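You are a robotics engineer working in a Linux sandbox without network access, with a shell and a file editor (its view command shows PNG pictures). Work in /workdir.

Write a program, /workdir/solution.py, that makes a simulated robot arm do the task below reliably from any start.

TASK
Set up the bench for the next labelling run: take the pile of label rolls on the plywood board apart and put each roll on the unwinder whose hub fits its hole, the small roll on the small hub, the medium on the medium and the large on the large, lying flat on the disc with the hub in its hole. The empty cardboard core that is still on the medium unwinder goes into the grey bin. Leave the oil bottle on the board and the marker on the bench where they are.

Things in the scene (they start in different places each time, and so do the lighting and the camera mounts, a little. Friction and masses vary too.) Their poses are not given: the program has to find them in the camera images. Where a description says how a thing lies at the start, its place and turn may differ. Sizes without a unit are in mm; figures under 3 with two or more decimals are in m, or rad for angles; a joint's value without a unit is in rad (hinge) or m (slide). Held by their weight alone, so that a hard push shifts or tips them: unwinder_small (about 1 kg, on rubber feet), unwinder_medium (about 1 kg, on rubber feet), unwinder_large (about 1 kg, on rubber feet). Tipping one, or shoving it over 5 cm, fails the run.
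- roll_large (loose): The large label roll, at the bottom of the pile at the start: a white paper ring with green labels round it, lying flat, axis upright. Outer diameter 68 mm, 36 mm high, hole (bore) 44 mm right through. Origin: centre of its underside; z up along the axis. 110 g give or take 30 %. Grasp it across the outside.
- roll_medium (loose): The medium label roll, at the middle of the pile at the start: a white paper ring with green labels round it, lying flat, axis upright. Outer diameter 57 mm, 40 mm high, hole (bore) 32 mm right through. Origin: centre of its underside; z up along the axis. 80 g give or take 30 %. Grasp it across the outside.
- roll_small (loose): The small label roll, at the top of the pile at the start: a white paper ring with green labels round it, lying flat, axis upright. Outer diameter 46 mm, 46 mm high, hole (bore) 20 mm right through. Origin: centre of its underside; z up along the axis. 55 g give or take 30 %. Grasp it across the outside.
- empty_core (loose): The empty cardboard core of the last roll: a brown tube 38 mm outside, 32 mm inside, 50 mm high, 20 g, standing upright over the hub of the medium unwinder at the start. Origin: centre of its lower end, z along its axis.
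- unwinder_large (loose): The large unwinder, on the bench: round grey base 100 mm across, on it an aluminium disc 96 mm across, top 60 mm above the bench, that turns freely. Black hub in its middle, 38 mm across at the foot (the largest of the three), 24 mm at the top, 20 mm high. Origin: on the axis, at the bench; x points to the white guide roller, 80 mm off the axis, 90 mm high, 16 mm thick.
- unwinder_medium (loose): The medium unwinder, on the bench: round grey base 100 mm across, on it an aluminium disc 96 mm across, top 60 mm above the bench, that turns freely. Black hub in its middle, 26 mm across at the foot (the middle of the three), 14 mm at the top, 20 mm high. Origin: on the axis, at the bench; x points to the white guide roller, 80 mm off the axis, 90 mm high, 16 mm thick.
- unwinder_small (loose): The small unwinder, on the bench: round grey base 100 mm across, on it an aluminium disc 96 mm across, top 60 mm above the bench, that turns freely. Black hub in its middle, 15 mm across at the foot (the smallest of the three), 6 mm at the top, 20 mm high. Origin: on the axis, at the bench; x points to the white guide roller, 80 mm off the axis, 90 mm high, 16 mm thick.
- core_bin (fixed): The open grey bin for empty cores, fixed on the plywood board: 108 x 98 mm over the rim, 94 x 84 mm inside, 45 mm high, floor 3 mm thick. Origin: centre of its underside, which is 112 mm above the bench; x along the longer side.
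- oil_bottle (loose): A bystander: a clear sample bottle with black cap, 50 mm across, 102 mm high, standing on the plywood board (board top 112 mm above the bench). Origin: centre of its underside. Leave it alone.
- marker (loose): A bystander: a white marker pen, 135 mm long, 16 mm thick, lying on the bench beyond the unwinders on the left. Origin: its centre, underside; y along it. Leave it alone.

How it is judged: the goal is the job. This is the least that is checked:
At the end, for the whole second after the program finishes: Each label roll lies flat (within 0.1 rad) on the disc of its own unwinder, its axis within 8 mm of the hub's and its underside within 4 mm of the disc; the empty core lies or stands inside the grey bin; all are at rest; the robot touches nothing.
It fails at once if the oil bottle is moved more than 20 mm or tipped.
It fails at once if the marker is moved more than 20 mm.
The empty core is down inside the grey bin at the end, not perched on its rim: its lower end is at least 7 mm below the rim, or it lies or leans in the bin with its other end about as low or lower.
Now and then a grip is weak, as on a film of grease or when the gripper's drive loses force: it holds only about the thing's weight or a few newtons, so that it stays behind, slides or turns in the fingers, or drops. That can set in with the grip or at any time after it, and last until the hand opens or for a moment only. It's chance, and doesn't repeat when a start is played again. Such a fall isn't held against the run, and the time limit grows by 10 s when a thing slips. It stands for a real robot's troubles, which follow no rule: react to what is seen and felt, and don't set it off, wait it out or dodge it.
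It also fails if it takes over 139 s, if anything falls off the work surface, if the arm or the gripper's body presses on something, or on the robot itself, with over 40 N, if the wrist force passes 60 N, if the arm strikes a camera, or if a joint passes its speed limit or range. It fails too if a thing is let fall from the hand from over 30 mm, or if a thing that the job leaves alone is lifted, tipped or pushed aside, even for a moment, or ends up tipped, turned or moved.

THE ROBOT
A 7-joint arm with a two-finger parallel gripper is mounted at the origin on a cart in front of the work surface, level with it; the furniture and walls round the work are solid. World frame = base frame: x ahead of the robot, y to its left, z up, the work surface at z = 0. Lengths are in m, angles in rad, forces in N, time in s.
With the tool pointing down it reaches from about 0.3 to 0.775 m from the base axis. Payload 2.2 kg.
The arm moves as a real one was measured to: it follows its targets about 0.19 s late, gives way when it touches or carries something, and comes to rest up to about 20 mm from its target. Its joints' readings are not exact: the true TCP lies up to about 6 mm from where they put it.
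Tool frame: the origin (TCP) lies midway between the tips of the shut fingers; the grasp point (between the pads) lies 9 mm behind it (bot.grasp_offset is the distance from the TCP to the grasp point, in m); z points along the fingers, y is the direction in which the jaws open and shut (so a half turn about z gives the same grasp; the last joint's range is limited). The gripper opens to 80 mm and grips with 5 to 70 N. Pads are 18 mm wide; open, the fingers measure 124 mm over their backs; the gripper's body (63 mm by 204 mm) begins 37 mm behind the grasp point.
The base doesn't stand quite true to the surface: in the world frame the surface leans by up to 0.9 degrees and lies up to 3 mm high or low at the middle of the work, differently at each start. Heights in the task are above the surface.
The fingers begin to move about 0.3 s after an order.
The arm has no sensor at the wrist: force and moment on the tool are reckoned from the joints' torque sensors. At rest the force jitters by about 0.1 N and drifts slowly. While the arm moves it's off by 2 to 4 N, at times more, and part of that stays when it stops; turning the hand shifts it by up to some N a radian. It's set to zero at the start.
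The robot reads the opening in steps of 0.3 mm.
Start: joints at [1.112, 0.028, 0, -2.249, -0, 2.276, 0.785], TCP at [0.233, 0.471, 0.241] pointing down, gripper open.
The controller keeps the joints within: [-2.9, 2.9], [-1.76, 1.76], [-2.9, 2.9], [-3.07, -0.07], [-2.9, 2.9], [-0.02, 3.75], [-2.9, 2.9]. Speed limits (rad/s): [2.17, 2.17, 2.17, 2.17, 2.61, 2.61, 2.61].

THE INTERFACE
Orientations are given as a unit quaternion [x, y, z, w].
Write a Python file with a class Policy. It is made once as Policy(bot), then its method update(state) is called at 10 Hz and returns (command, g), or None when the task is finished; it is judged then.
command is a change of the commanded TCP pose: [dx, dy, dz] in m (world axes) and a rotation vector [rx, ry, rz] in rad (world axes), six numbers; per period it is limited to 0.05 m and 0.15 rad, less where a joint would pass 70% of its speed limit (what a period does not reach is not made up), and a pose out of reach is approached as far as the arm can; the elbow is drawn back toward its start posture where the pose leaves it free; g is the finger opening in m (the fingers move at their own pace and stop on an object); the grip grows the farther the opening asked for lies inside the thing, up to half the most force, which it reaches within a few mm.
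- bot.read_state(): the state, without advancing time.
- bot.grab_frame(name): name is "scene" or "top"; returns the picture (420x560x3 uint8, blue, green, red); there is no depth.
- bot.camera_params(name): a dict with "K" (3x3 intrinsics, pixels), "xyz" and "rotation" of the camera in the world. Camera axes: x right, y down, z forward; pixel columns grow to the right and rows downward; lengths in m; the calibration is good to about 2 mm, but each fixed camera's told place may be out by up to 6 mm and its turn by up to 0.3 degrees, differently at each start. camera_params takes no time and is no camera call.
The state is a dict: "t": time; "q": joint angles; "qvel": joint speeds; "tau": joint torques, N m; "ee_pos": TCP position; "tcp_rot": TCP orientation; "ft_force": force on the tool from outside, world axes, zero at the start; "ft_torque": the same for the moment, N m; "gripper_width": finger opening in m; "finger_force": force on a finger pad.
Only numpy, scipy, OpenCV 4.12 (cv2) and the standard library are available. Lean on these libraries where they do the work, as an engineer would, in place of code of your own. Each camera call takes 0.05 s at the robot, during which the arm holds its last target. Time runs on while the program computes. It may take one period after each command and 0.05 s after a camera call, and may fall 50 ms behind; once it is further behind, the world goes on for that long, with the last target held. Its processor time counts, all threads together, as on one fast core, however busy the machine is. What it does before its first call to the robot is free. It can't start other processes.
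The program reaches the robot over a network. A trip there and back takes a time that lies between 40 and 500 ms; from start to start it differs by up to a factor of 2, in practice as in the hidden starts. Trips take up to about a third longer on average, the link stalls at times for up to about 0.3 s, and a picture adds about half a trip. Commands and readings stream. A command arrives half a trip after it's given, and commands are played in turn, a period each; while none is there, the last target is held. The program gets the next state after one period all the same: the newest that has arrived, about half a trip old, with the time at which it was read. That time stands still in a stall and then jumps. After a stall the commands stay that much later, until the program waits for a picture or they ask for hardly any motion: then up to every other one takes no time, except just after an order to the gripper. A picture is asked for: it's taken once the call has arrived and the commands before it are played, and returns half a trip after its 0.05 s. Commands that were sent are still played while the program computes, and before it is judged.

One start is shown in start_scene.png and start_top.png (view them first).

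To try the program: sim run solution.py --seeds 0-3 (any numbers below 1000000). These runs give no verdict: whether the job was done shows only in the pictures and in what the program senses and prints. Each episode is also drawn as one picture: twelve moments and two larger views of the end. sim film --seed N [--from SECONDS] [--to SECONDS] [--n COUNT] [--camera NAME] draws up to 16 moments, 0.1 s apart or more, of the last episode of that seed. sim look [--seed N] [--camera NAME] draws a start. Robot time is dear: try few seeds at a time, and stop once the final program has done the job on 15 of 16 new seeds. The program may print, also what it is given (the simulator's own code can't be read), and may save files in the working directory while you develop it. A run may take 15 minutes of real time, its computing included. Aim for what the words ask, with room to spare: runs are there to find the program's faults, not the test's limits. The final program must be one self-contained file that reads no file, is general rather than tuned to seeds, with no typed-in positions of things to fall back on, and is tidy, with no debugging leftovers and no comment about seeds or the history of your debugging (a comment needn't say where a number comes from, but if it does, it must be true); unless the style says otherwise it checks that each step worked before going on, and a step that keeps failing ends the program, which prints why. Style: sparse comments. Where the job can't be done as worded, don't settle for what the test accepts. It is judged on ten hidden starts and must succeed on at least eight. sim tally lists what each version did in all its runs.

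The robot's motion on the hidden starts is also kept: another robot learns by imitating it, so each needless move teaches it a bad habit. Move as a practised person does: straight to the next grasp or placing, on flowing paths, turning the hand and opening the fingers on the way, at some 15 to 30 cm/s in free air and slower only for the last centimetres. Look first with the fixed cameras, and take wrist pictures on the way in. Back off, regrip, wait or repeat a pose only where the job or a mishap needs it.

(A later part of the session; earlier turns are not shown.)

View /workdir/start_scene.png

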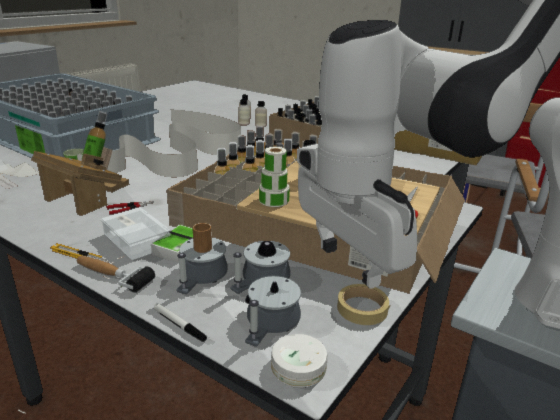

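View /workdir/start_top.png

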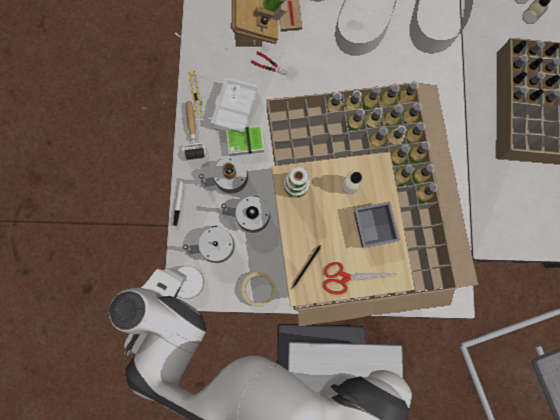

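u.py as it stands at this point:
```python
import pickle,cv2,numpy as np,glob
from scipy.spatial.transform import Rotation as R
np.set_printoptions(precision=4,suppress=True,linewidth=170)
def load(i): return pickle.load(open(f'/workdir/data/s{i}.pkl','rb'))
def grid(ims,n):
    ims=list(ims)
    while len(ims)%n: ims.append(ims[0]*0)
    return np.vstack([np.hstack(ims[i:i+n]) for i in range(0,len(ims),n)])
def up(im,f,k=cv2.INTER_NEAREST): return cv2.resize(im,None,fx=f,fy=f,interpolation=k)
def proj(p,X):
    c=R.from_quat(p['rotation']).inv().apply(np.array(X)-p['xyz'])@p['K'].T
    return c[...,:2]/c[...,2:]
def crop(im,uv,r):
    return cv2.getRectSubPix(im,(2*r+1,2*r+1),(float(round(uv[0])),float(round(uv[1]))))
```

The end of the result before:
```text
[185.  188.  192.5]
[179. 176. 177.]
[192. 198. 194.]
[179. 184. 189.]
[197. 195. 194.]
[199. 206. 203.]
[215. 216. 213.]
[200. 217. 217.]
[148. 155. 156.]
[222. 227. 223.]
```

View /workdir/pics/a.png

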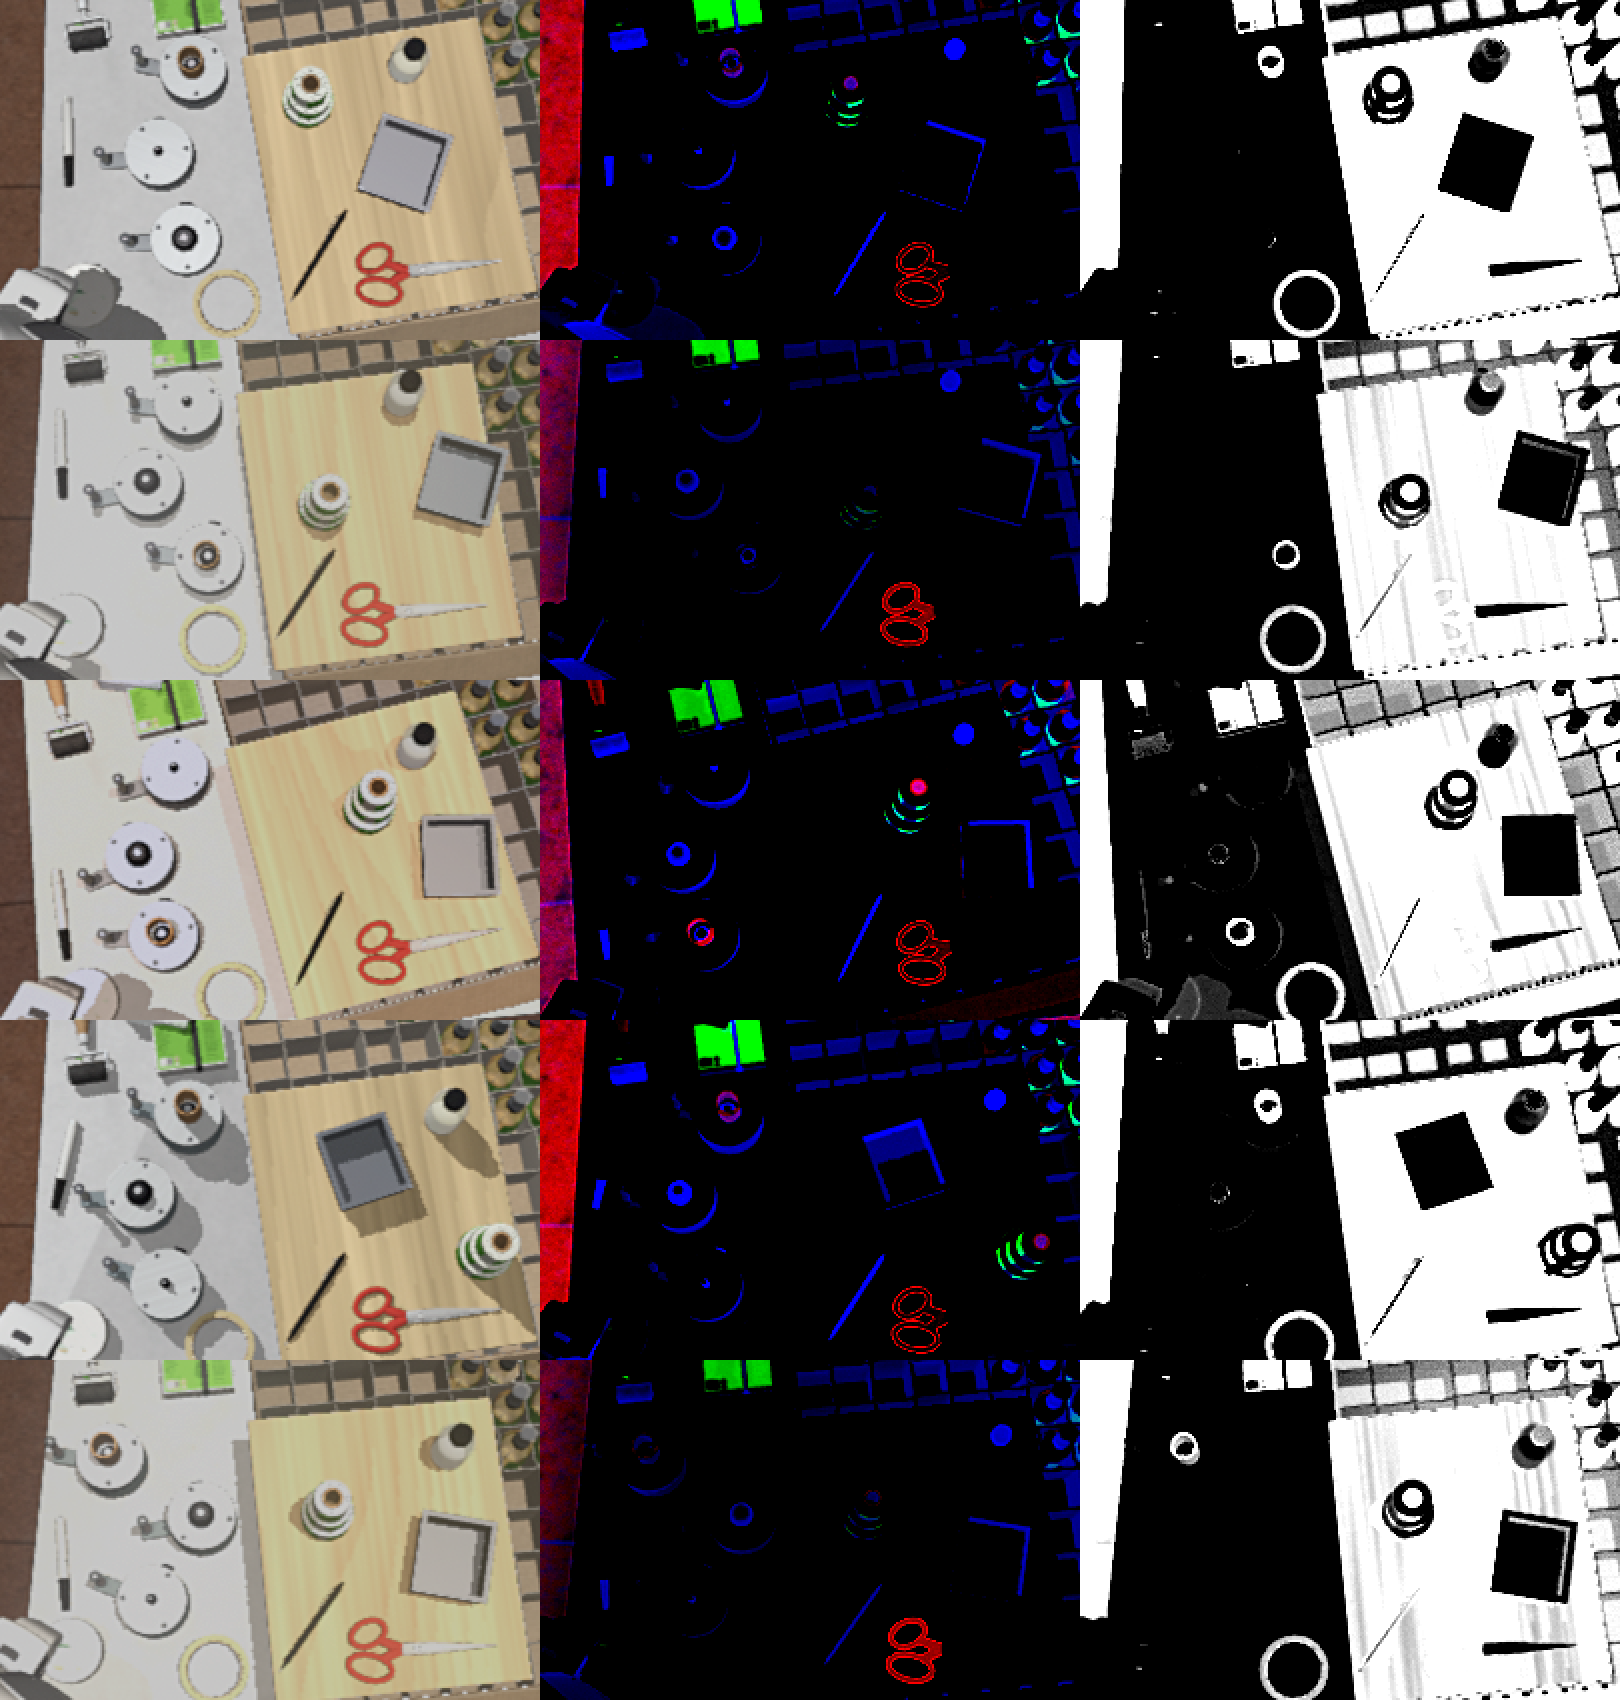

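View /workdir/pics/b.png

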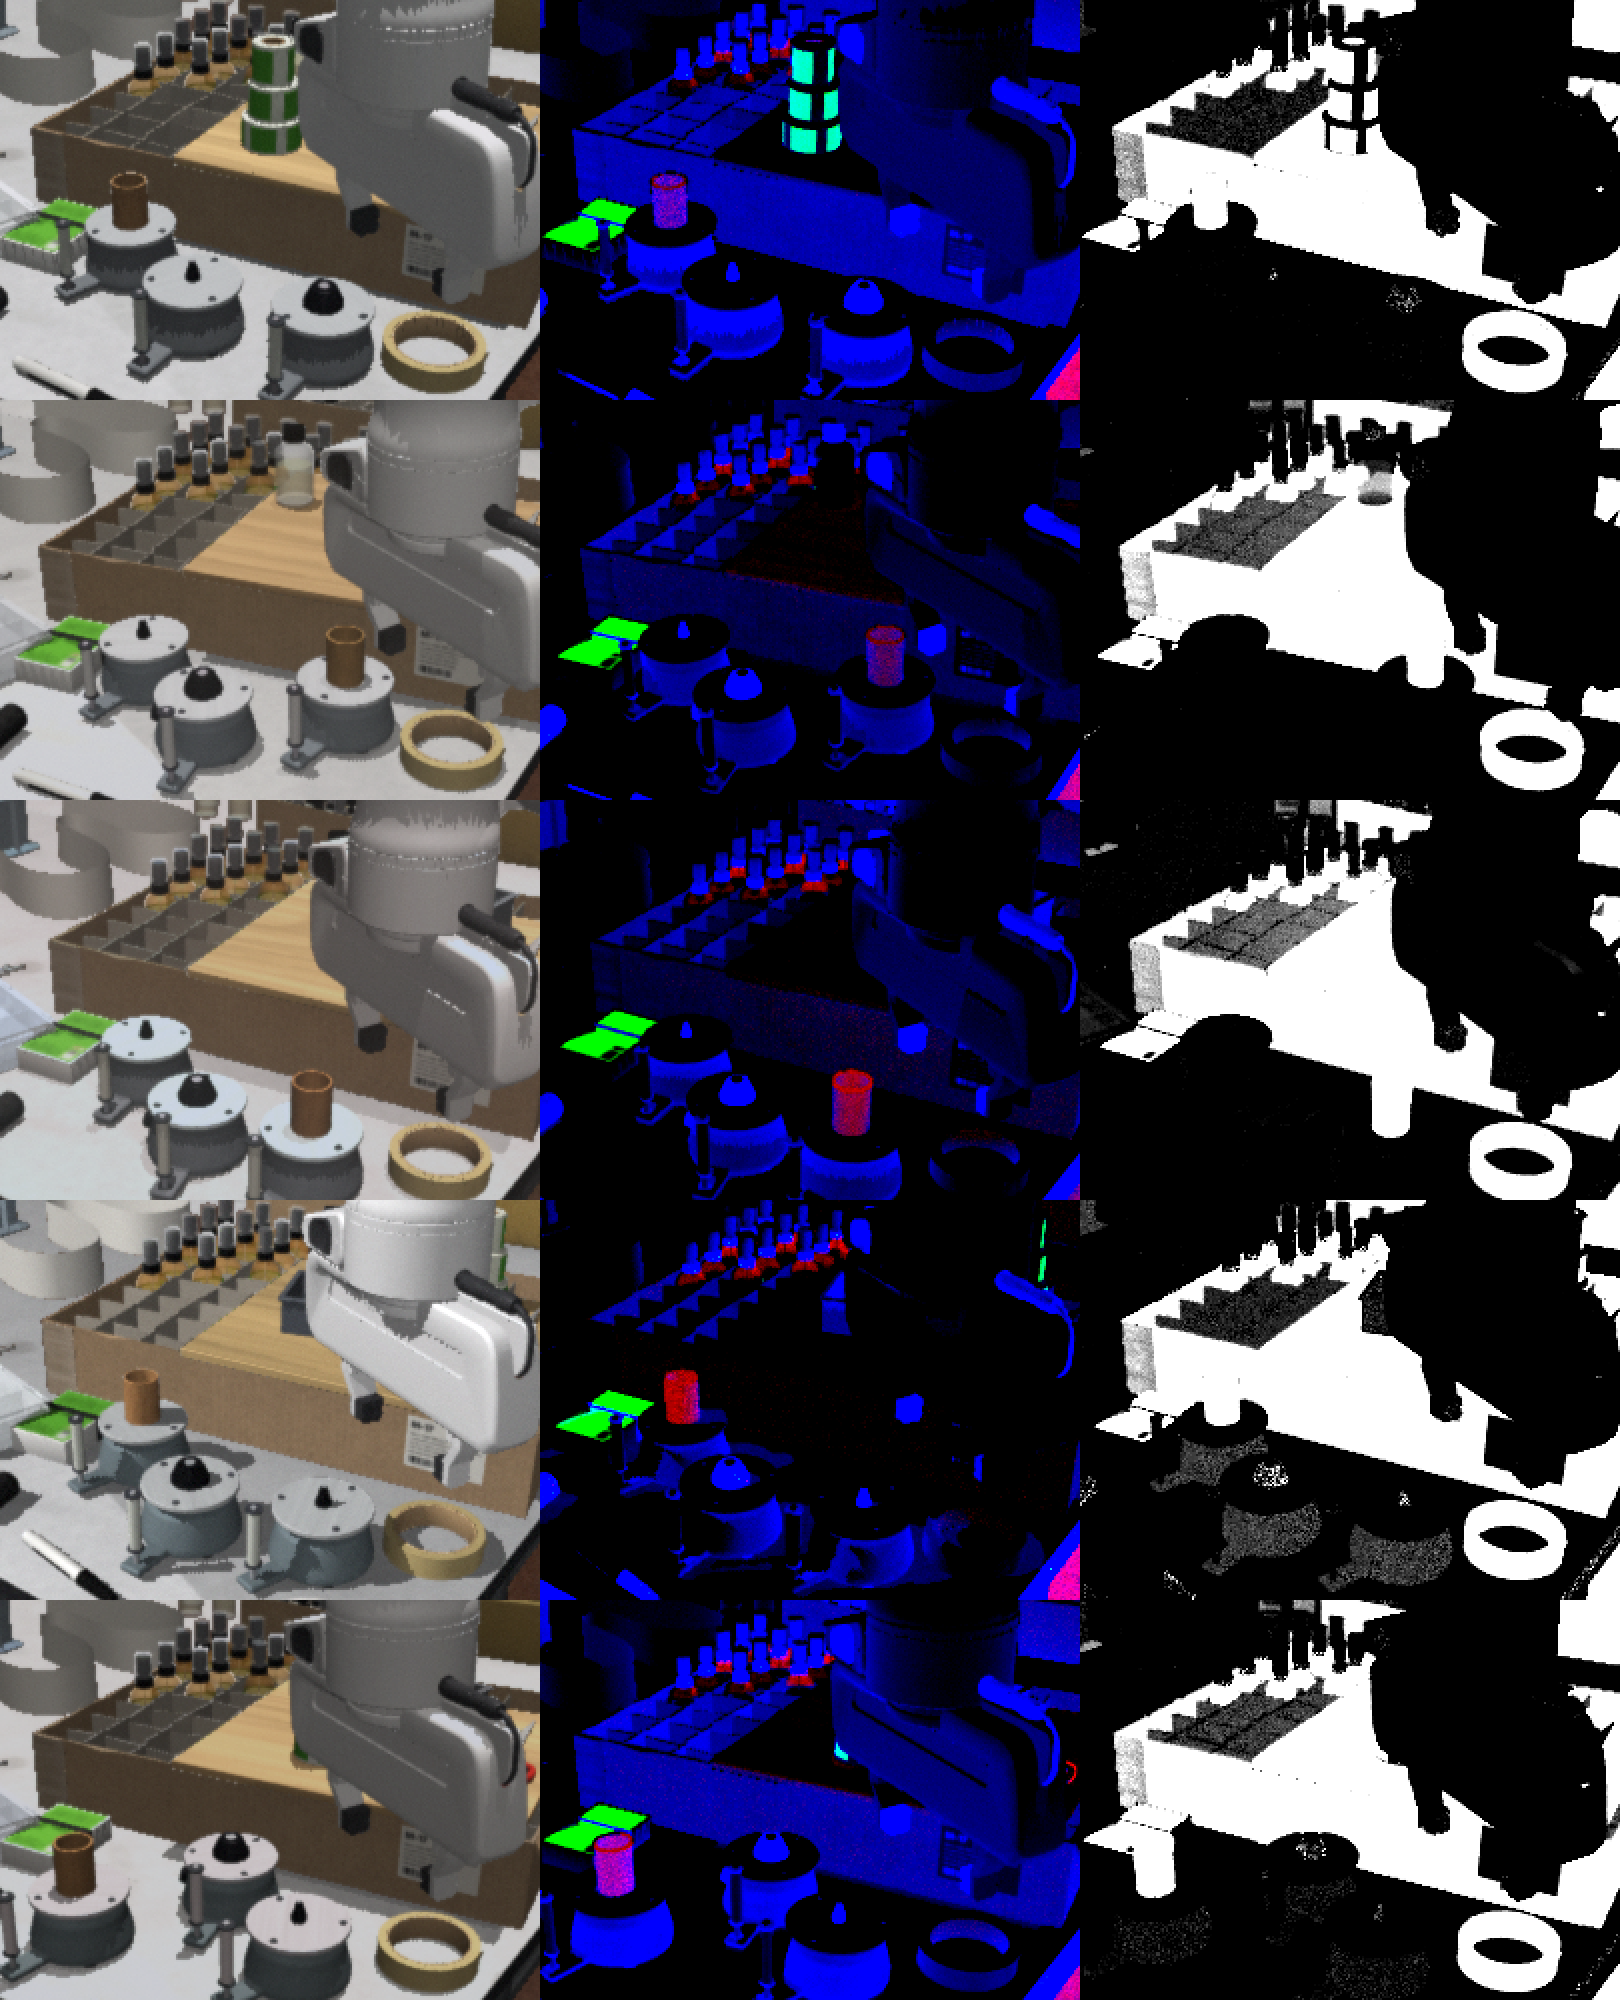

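```bash
cd /workdir; cat > probe.py <<'E'
import numpy as np, cv2, pickle
from scipy.spatial.transform import Rotation as R
def down(y): return R.from_euler('z',y)*R.from_euler('x',np.pi)
class Policy:
    def __init__(s, bot):
        s.bot=bot; s.g=s.run(); s.log=[]; s.pics=[]
    def update(s, st):
        s.st=st
        return next(s.g,None)
    def snap(s):
        b=s.bot; d={}
        for n in ('scene','top'):
            d[n]=b.grab_frame(n); d[n+'_p']=b.camera_params(n)
        d['st']=b.read_state(); s.pics.append(d)
    def run(s):
        s.snap()
        p=s.st['ee_pos'].copy(); r=R.from_quat(s.st['tcp_rot'])
        for P,y,g in [((.5,.34,.16),-.9,.08),((.5,-.05,.29),-.9,.05),((.62,.33,.16),-.3,.08),((.55,.12,.29),.5,.06),((.38,.33,.16),.5,.08),((.4,-.08,.29),-1.3,.07),((.45,.36,.16),-1.2,.04)]:
            P=np.array(P); rv=(down(y)*r.inv()).as_rotvec(); p0=p.copy()
            n=int(max(np.linalg.norm(P-p)/.2,np.linalg.norm(rv)/.7)*10)+2; lu=0
            for i in range(1,n+16):
                t=min(i/n,1); u=t*t*(3-2*t)
                q=p0+(P-p0)*u; q[2]+=.08*np.sin(np.pi*u)
                s.log.append((q,(R.from_rotvec(rv*u)*r).as_quat(),g,s.st))
                yield np.r_[q-p,rv*(u-lu)],g
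                p=q; lu=u
            r=down(y); s.snap()
        for ax in (0,1,2):
          for i in range(60):
            d=np.zeros(3); d[ax]=.0005*(1 if i<25 else -1 if i<50 else 0); p=p+d
            s.log.append((p,r.as_quat(),g,s.st))
            yield np.r_[d,0,0,0],g
        k='%d'%(abs(hash(tuple(np.round(s.pics[0]['top_p']['xyz'],6))))%10**8)
        pickle.dump((s.log,s.pics),open('/workdir/data/p_%s.pkl'%k,'wb')); print('KEY',k)
E
time sim run probe.py --seeds 0-3 | tee p.log
cat >> u.py <<'E'
def plot(rows,fn,W=1800,H=220):
    o=[]
    for name,t,Y in rows:
        Y=np.array(Y).reshape(len(t),-1); t=np.array(t); im=np.full((H,W,3),255,np.uint8); lo,hi=Y.min(),Y.max()+1e-9
        fy=lambda y:(H-10-(y-lo)/(hi-lo)*(H-20)); fx=lambda x:(x-t[0])/(t[-1]-t[0])*(W-1)
        for s in range(int(t[0])+1,int(t[-1])+1):
            cv2.line(im,(int(fx(s)),0),(int(fx(s)),H),(230,)*3); cv2.putText(im,str(s),(int(fx(s)),H-2),0,.35,(90,)*3)
        if lo<0<hi: cv2.line(im,(0,int(fy(0))),(W,int(fy(0))),(150,)*3)
        for k in range(Y.shape[1]): cv2.polylines(im,[np.c_[fx(t),fy(Y[:,k])].astype(np.int32)],False,[(0,0,220),(0,160,0),(220,0,0),(0,0,0),(200,0,200),(0,170,220),(160,160,0)][k],1,cv2.LINE_AA)
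        cv2.putText(im,f'{name} [{lo:.3f},{hi:.3f}]',(5,15),0,.55,(0,0,0)); im[-1]=0; o.append(im)
    cv2.imwrite(fn,np.vstack(o))
E
python3 - <<'E'
from u import *
import re,os
for s,k in re.findall(r'seed (\d+):.*?KEY (\d+)',open('p.log').read(),re.S): os.rename(f'data/p_{k}.pkl',f'data/p{s}.pkl')
rows=[]
for s in (0,2):
    L,P=pickle.load(open(f'data/p{s}.pkl','rb'))
    t=[l[3]['t'] for l in L]; c=np.array([l[0] for l in L]); e=np.array([l[3]['ee_pos'] for l in L])
    rows+=[('err',t,np.clip(e-c,-.025,.025)),('rot',t,np.clip([(R.from_quat(l[3]['tcp_rot'])*R.from_quat(l[1]).inv()).as_rotvec() for l in L],-.08,.08)),('F',t,[l[3]['ft_force'] for l in L])]
rows+=[('w',t,[(l[2],l[3]['gripper_width']) for l in L]),('ramp',t[-180:],np.c_[e[-180:]-e[-180],c[-180:]-c[-180]])]
plot(rows,'pics/a.png')
E
```

View /workdir/pics/a.png

```text
seed 0: ran (49.39 s)
  peaks (forces smoothed over 0.04 s; joint_speed as a share of its limit): {'wrist_N': 1.8, 'joint_speed': 0.45}
  printed:
    KEY 59217777
seed 1: ran (48.22 s)
  peaks (forces smoothed over 0.04 s; joint_speed as a share of its limit): {'wrist_N': 1.79, 'joint_speed': 0.45}
  printed:
    KEY 37719950
seed 2: ran (49.44 s)
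  peaks (forces smoothed over 0.04 s; joint_speed as a share of its limit): {'wrist_N': 1.76, 'joint_speed': 0.45}
  printed:
    KEY 87159545
seed 3: ran (48.08 s)
  peaks (forces smoothed over 0.04 s; joint_speed as a share of its limit): {'wrist_N': 1.77, 'joint_speed': 0.45}
  printed:
    KEY 47026735
seed 0 drawn, picture: /workdir/pics/film_22_0.png
seed 1 drawn, picture: /workdir/pics/film_22_1.png
seed 2 drawn, picture: /workdir/pics/film_22_2.png
seed 3 drawn, picture: /workdir/pics/film_22_3.png
4 run

real	1m18.219s
user	0m0.035s
sys	0m0.015s
```

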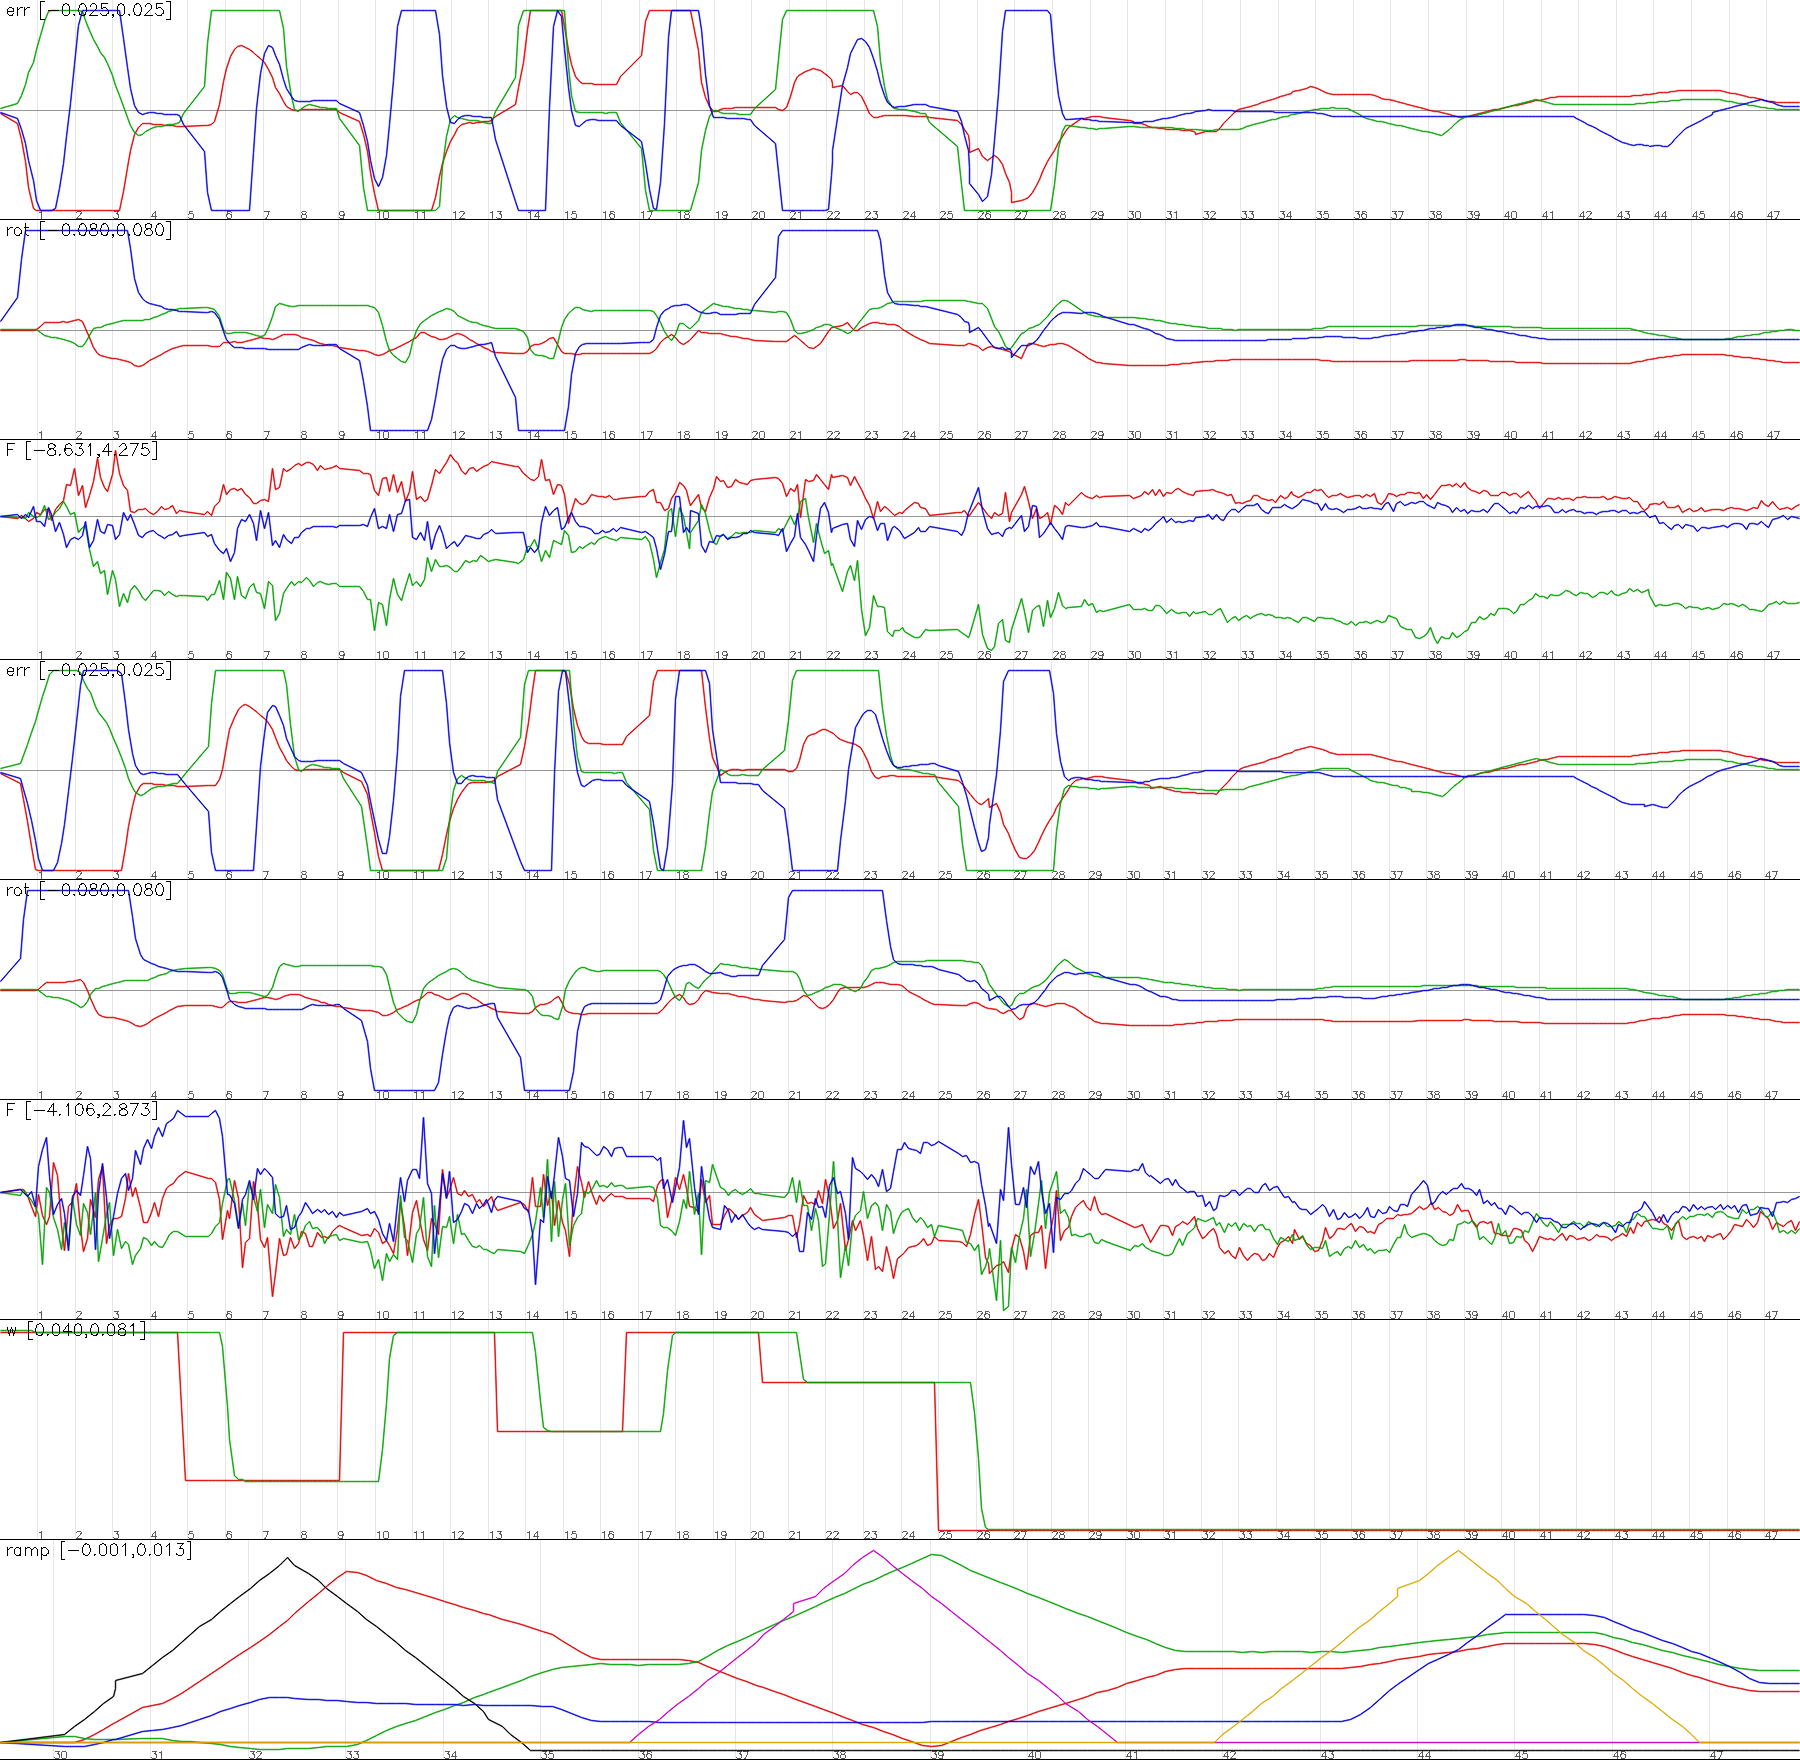

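```bash
cd /workdir; cat > ident.py <<'E'
from u import *
DH=[(0,.333,0),(0,0,-1),(0,.316,1),(.0825,0,1),(-.0825,.384,-1),(0,0,1),(.088,0,1)]
def fr(q):
    T=np.eye(4);o=[]
    for (a,d,al),t in zip(DH,q):
        ca,sa=1-abs(al),al;c,s=np.cos(t),np.sin(t)
        T=T@np.array([[c,-s,0,a],[s*ca,c*ca,-sa,-d*sa],[s*sa,c*sa,ca,d*ca],[0,0,0,1]]);o.append(T)
    return np.array(o)
def jac(q,p):
    F=fr(q);z=F[:,:3,2];return np.vstack([np.cross(z,p-F[:,:3,3]).T,z.T])
if __name__=='__main__':
  for sd in (0,1,3):
    L,P=pickle.load(open(f'data/p{sd}.pkl','rb'))
    for d in P[:3]:
        T=fr(d['st']['q'])[-1];print(T[:3,:3].T@(d['st']['ee_pos']-T[:3,3]),(R.from_matrix(T[:3,:3]).inv()*R.from_quat(d['st']['tcp_rot'])).as_rotvec())
    t=np.array([l[3]['t'] for l in L]);q=np.array([l[3]['q'] for l in L]);v=np.array([l[3]['qvel'] for l in L])
    J=np.array([jac(l[3]['q'],l[3]['ee_pos']) for l in L])
    E=np.array([np.r_[l[0]-l[3]['ee_pos'],(R.from_quat(l[1])*R.from_quat(l[3]['tcp_rot']).inv()).as_rotvec()] for l in L])
    c=np.array([l[0] for l in L])
    W=np.array([1,1,1,.2,.2,.2])
    for w in (.0002,.001,.003):
        s=np.zeros_like(q)
        for i in range(1,len(q)): s[i]=np.clip(s[i-1]+(q[i]-q[i-1])/w,-1,1)
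        I=[i for i in range(8,len(q)) if np.linalg.norm(c[i]-c[i-6])<.0035]
        A=np.vstack([np.c_[J[i]*s[i],np.eye(6),np.r_[c[i]-c[i-4],0,0,0]/.4]*W[:,None] for i in I]);b=np.hstack([E[i]*W for i in I])
        x=np.linalg.lstsq(A,b)[0];print(w,x,(A@x-b).reshape(-1,6).std(0))
  print(q[-180:][::6]-q[-180]); print(t[:40])
  a=[];b=[]
  for sd in (0,2):
    L,P=pickle.load(open(f'data/p{sd}.pkl','rb'))
    b+=[up(crop(d['scene'],proj(d['scene_p'],d['st']['ee_pos']+[0,0,.02]),45),5) for d in P]
  cv2.imwrite('pics/a.png',grid([d['top'][:,80:500] for d in P],4));cv2.imwrite('pics/b.png',grid(b,4))
E
python3 ident.py
```

View /workdir/pics/a.png

View /workdir/pics/b.png

```text
[-0.     -0.      0.2192] [ 0.     -0.     -0.7854]
[-0.      0.      0.2192] [-0.     -0.     -0.7854]
[-0.      0.      0.2192] [ 0.     -0.     -0.7854]
0.0002 [-0.0016  0.0016 -0.0011  0.0036  0.0056  0.0186  0.0128 -0.0036 -0.001   0.0007  0.0097  0.0055 -0.002   0.6448] [0.0025 0.0023 0.0017 0.0009 0.0015 0.0011]
0.001 [-0.0014  0.0019 -0.0009  0.0036  0.0055  0.0181  0.0122 -0.0034 -0.0008  0.0012  0.0101  0.0051 -0.002   0.6507] [0.0023 0.0021 0.002  0.0009 0.0015 0.0011]
0.003 [-0.0017  0.0017 -0.0014  0.004   0.0052  0.0167  0.0118 -0.0037 -0.0012  0.0005  0.0096  0.0056 -0.002   0.6313] [0.0026 0.0023 0.0017 0.0009 0.0016 0.0012]
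[-0.     -0.      0.2192] [ 0.     -0.     -0.7854]
[-0.      0.      0.2192] [-0.     -0.     -0.7854]
[-0.      0.      0.2192] [ 0.     -0.     -0.7854]
0.0002 [-0.0021  0.0017 -0.0013  0.0034  0.005   0.0215  0.0123 -0.0041 -0.0011  0.0006  0.009   0.0074 -0.0018  0.5749] [0.0023 0.0022 0.0018 0.0009 0.0014 0.001 ]
0.001 [-0.0017  0.0018 -0.0012  0.0034  0.005   0.0178  0.0117 -0.0033 -0.0007  0.0012  0.0107  0.005  -0.0018  0.5885] [0.0022 0.0021 0.002  0.0009 0.0014 0.001 ]
0.003 [-0.0019  0.0015 -0.0015  0.0036  0.0047  0.0158  0.0113 -0.0036 -0.001   0.0005  0.0105  0.005  -0.0017  0.57  ] [0.0025 0.0024 0.0017 0.0008 0.0015 0.0011]
[-0.     -0.      0.2192] [ 0.     -0.     -0.7854]
[-0.      0.      0.2192] [-0.     -0.     -0.7854]
[-0.     -0.      0.2192] [ 0.     -0.     -0.7854]
0.0002 [-0.002   0.0016 -0.0012  0.0031  0.0049  0.0212  0.0121 -0.004  -0.0012  0.0006  0.0091  0.0074 -0.0017  0.5869] [0.0024 0.0022 0.0018 0.0009 0.0014 0.001 ]
0.001 [-0.0016  0.0018 -0.0011  0.0034  0.005   0.0175  0.0116 -0.0033 -0.0007  0.0012  0.0107  0.0049 -0.0017  0.5956] [0.0023 0.0021 0.0021 0.0009 0.0014 0.001 ]
0.003 [-0.0017  0.0015 -0.0014  0.0036  0.0047  0.0156  0.0112 -0.0035 -0.001   0.0006  0.0106  0.0049 -0.0017  0.5777] [0.0025 0.0023 0.0018 0.0008 0.0015 0.0011]
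[[ 0.      0.      0.      0.      0.      0.      0.    ]
 [ 0.034  -0.     -0.0357  0.0035  0.0127 -0.      0.    ]
 [ 0.0583  0.     -0.063   0.0078  0.0228 -0.     -0.0032]
 [ 0.0768  0.     -0.0851  0.0119  0.0321 -0.     -0.0128]
 [ 0.0912  0.0048 -0.103   0.0194  0.0397  0.     -0.0212]
 [ 0.1031  0.0081 -0.1158  0.024   0.0454 -0.     -0.0258]
 [ 0.1156  0.0081 -0.1251  0.024   0.0498  0.     -0.0258]
 [ 0.1258  0.0081 -0.1323  0.024   0.0534 -0.     -0.0258]
 [ 0.1344  0.0081 -0.138   0.0239  0.0563  0.     -0.0258]
 [ 0.1414  0.0081 -0.1426  0.0215  0.0585 -0.     -0.0258]
 [ 0.1456  0.0081 -0.147   0.0215  0.0602  0.     -0.0258]
 [ 0.1506  0.0081 -0.1498  0.0215  0.0617 -0.     -0.0258]
 [ 0.1564  0.0081 -0.1518  0.0215  0.0633 -0.     -0.0258]
 [ 0.1615  0.008  -0.1533  0.0215  0.0646 -0.     -0.0258]
 [ 0.1659  0.008  -0.1545  0.0215  0.0657  0.     -0.0258]
 [ 0.1693  0.0081 -0.1558  0.0217  0.0666  0.     -0.0258]
 [ 0.1694  0.0081 -0.1593  0.0217  0.0669 -0.     -0.0258]
 [ 0.1694  0.0081 -0.1626  0.0217  0.0671 -0.     -0.0258]
 [ 0.1694  0.0081 -0.1657  0.0217  0.0671 -0.     -0.0258]
 [ 0.1694  0.0081 -0.1689  0.0217  0.0674 -0.     -0.027 ]
 [ 0.1694  0.0081 -0.1691  0.0217  0.0674 -0.     -0.0273]
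 [ 0.1694  0.0081 -0.1691  0.0217  0.0674 -0.     -0.0273]
 [ 0.1694  0.0081 -0.1691  0.0217  0.0674  0.     -0.0273]
 [ 0.1694  0.004  -0.1691  0.0217  0.0674 -0.     -0.0273]
 [ 0.1694 -0.0007 -0.1691  0.0217  0.0674 -0.     -0.0273]
 [ 0.1694 -0.0039 -0.1691  0.0217  0.0675  0.     -0.0274]
 [ 0.1694 -0.0039 -0.1691  0.0217  0.0674 -0.     -0.0274]
 [ 0.1694 -0.0039 -0.1691  0.0188  0.0675 -0.     -0.0274]
 [ 0.1694 -0.0039 -0.1691  0.0154  0.0675 -0.     -0.0274]
 [ 0.1694 -0.0021 -0.1691  0.0135  0.0675 -0.     -0.0274]]
[0.     0.3667 0.4583 0.5583 0.6667 0.7667 0.8583 0.9583 1.0667 1.1583 1.2583 1.3667 1.4583 1.5667 1.65   1.7583 1.8583 1.95   2.0667 2.1667 2.2667 2.3667 2.4667 2.55
 2.6667 2.7583 2.8583 2.9583 3.0667 3.1583 3.2667 3.3667 3.4667 3.5583 3.6667 3.7583 3.8583 3.9667 4.0667 4.1667]
```

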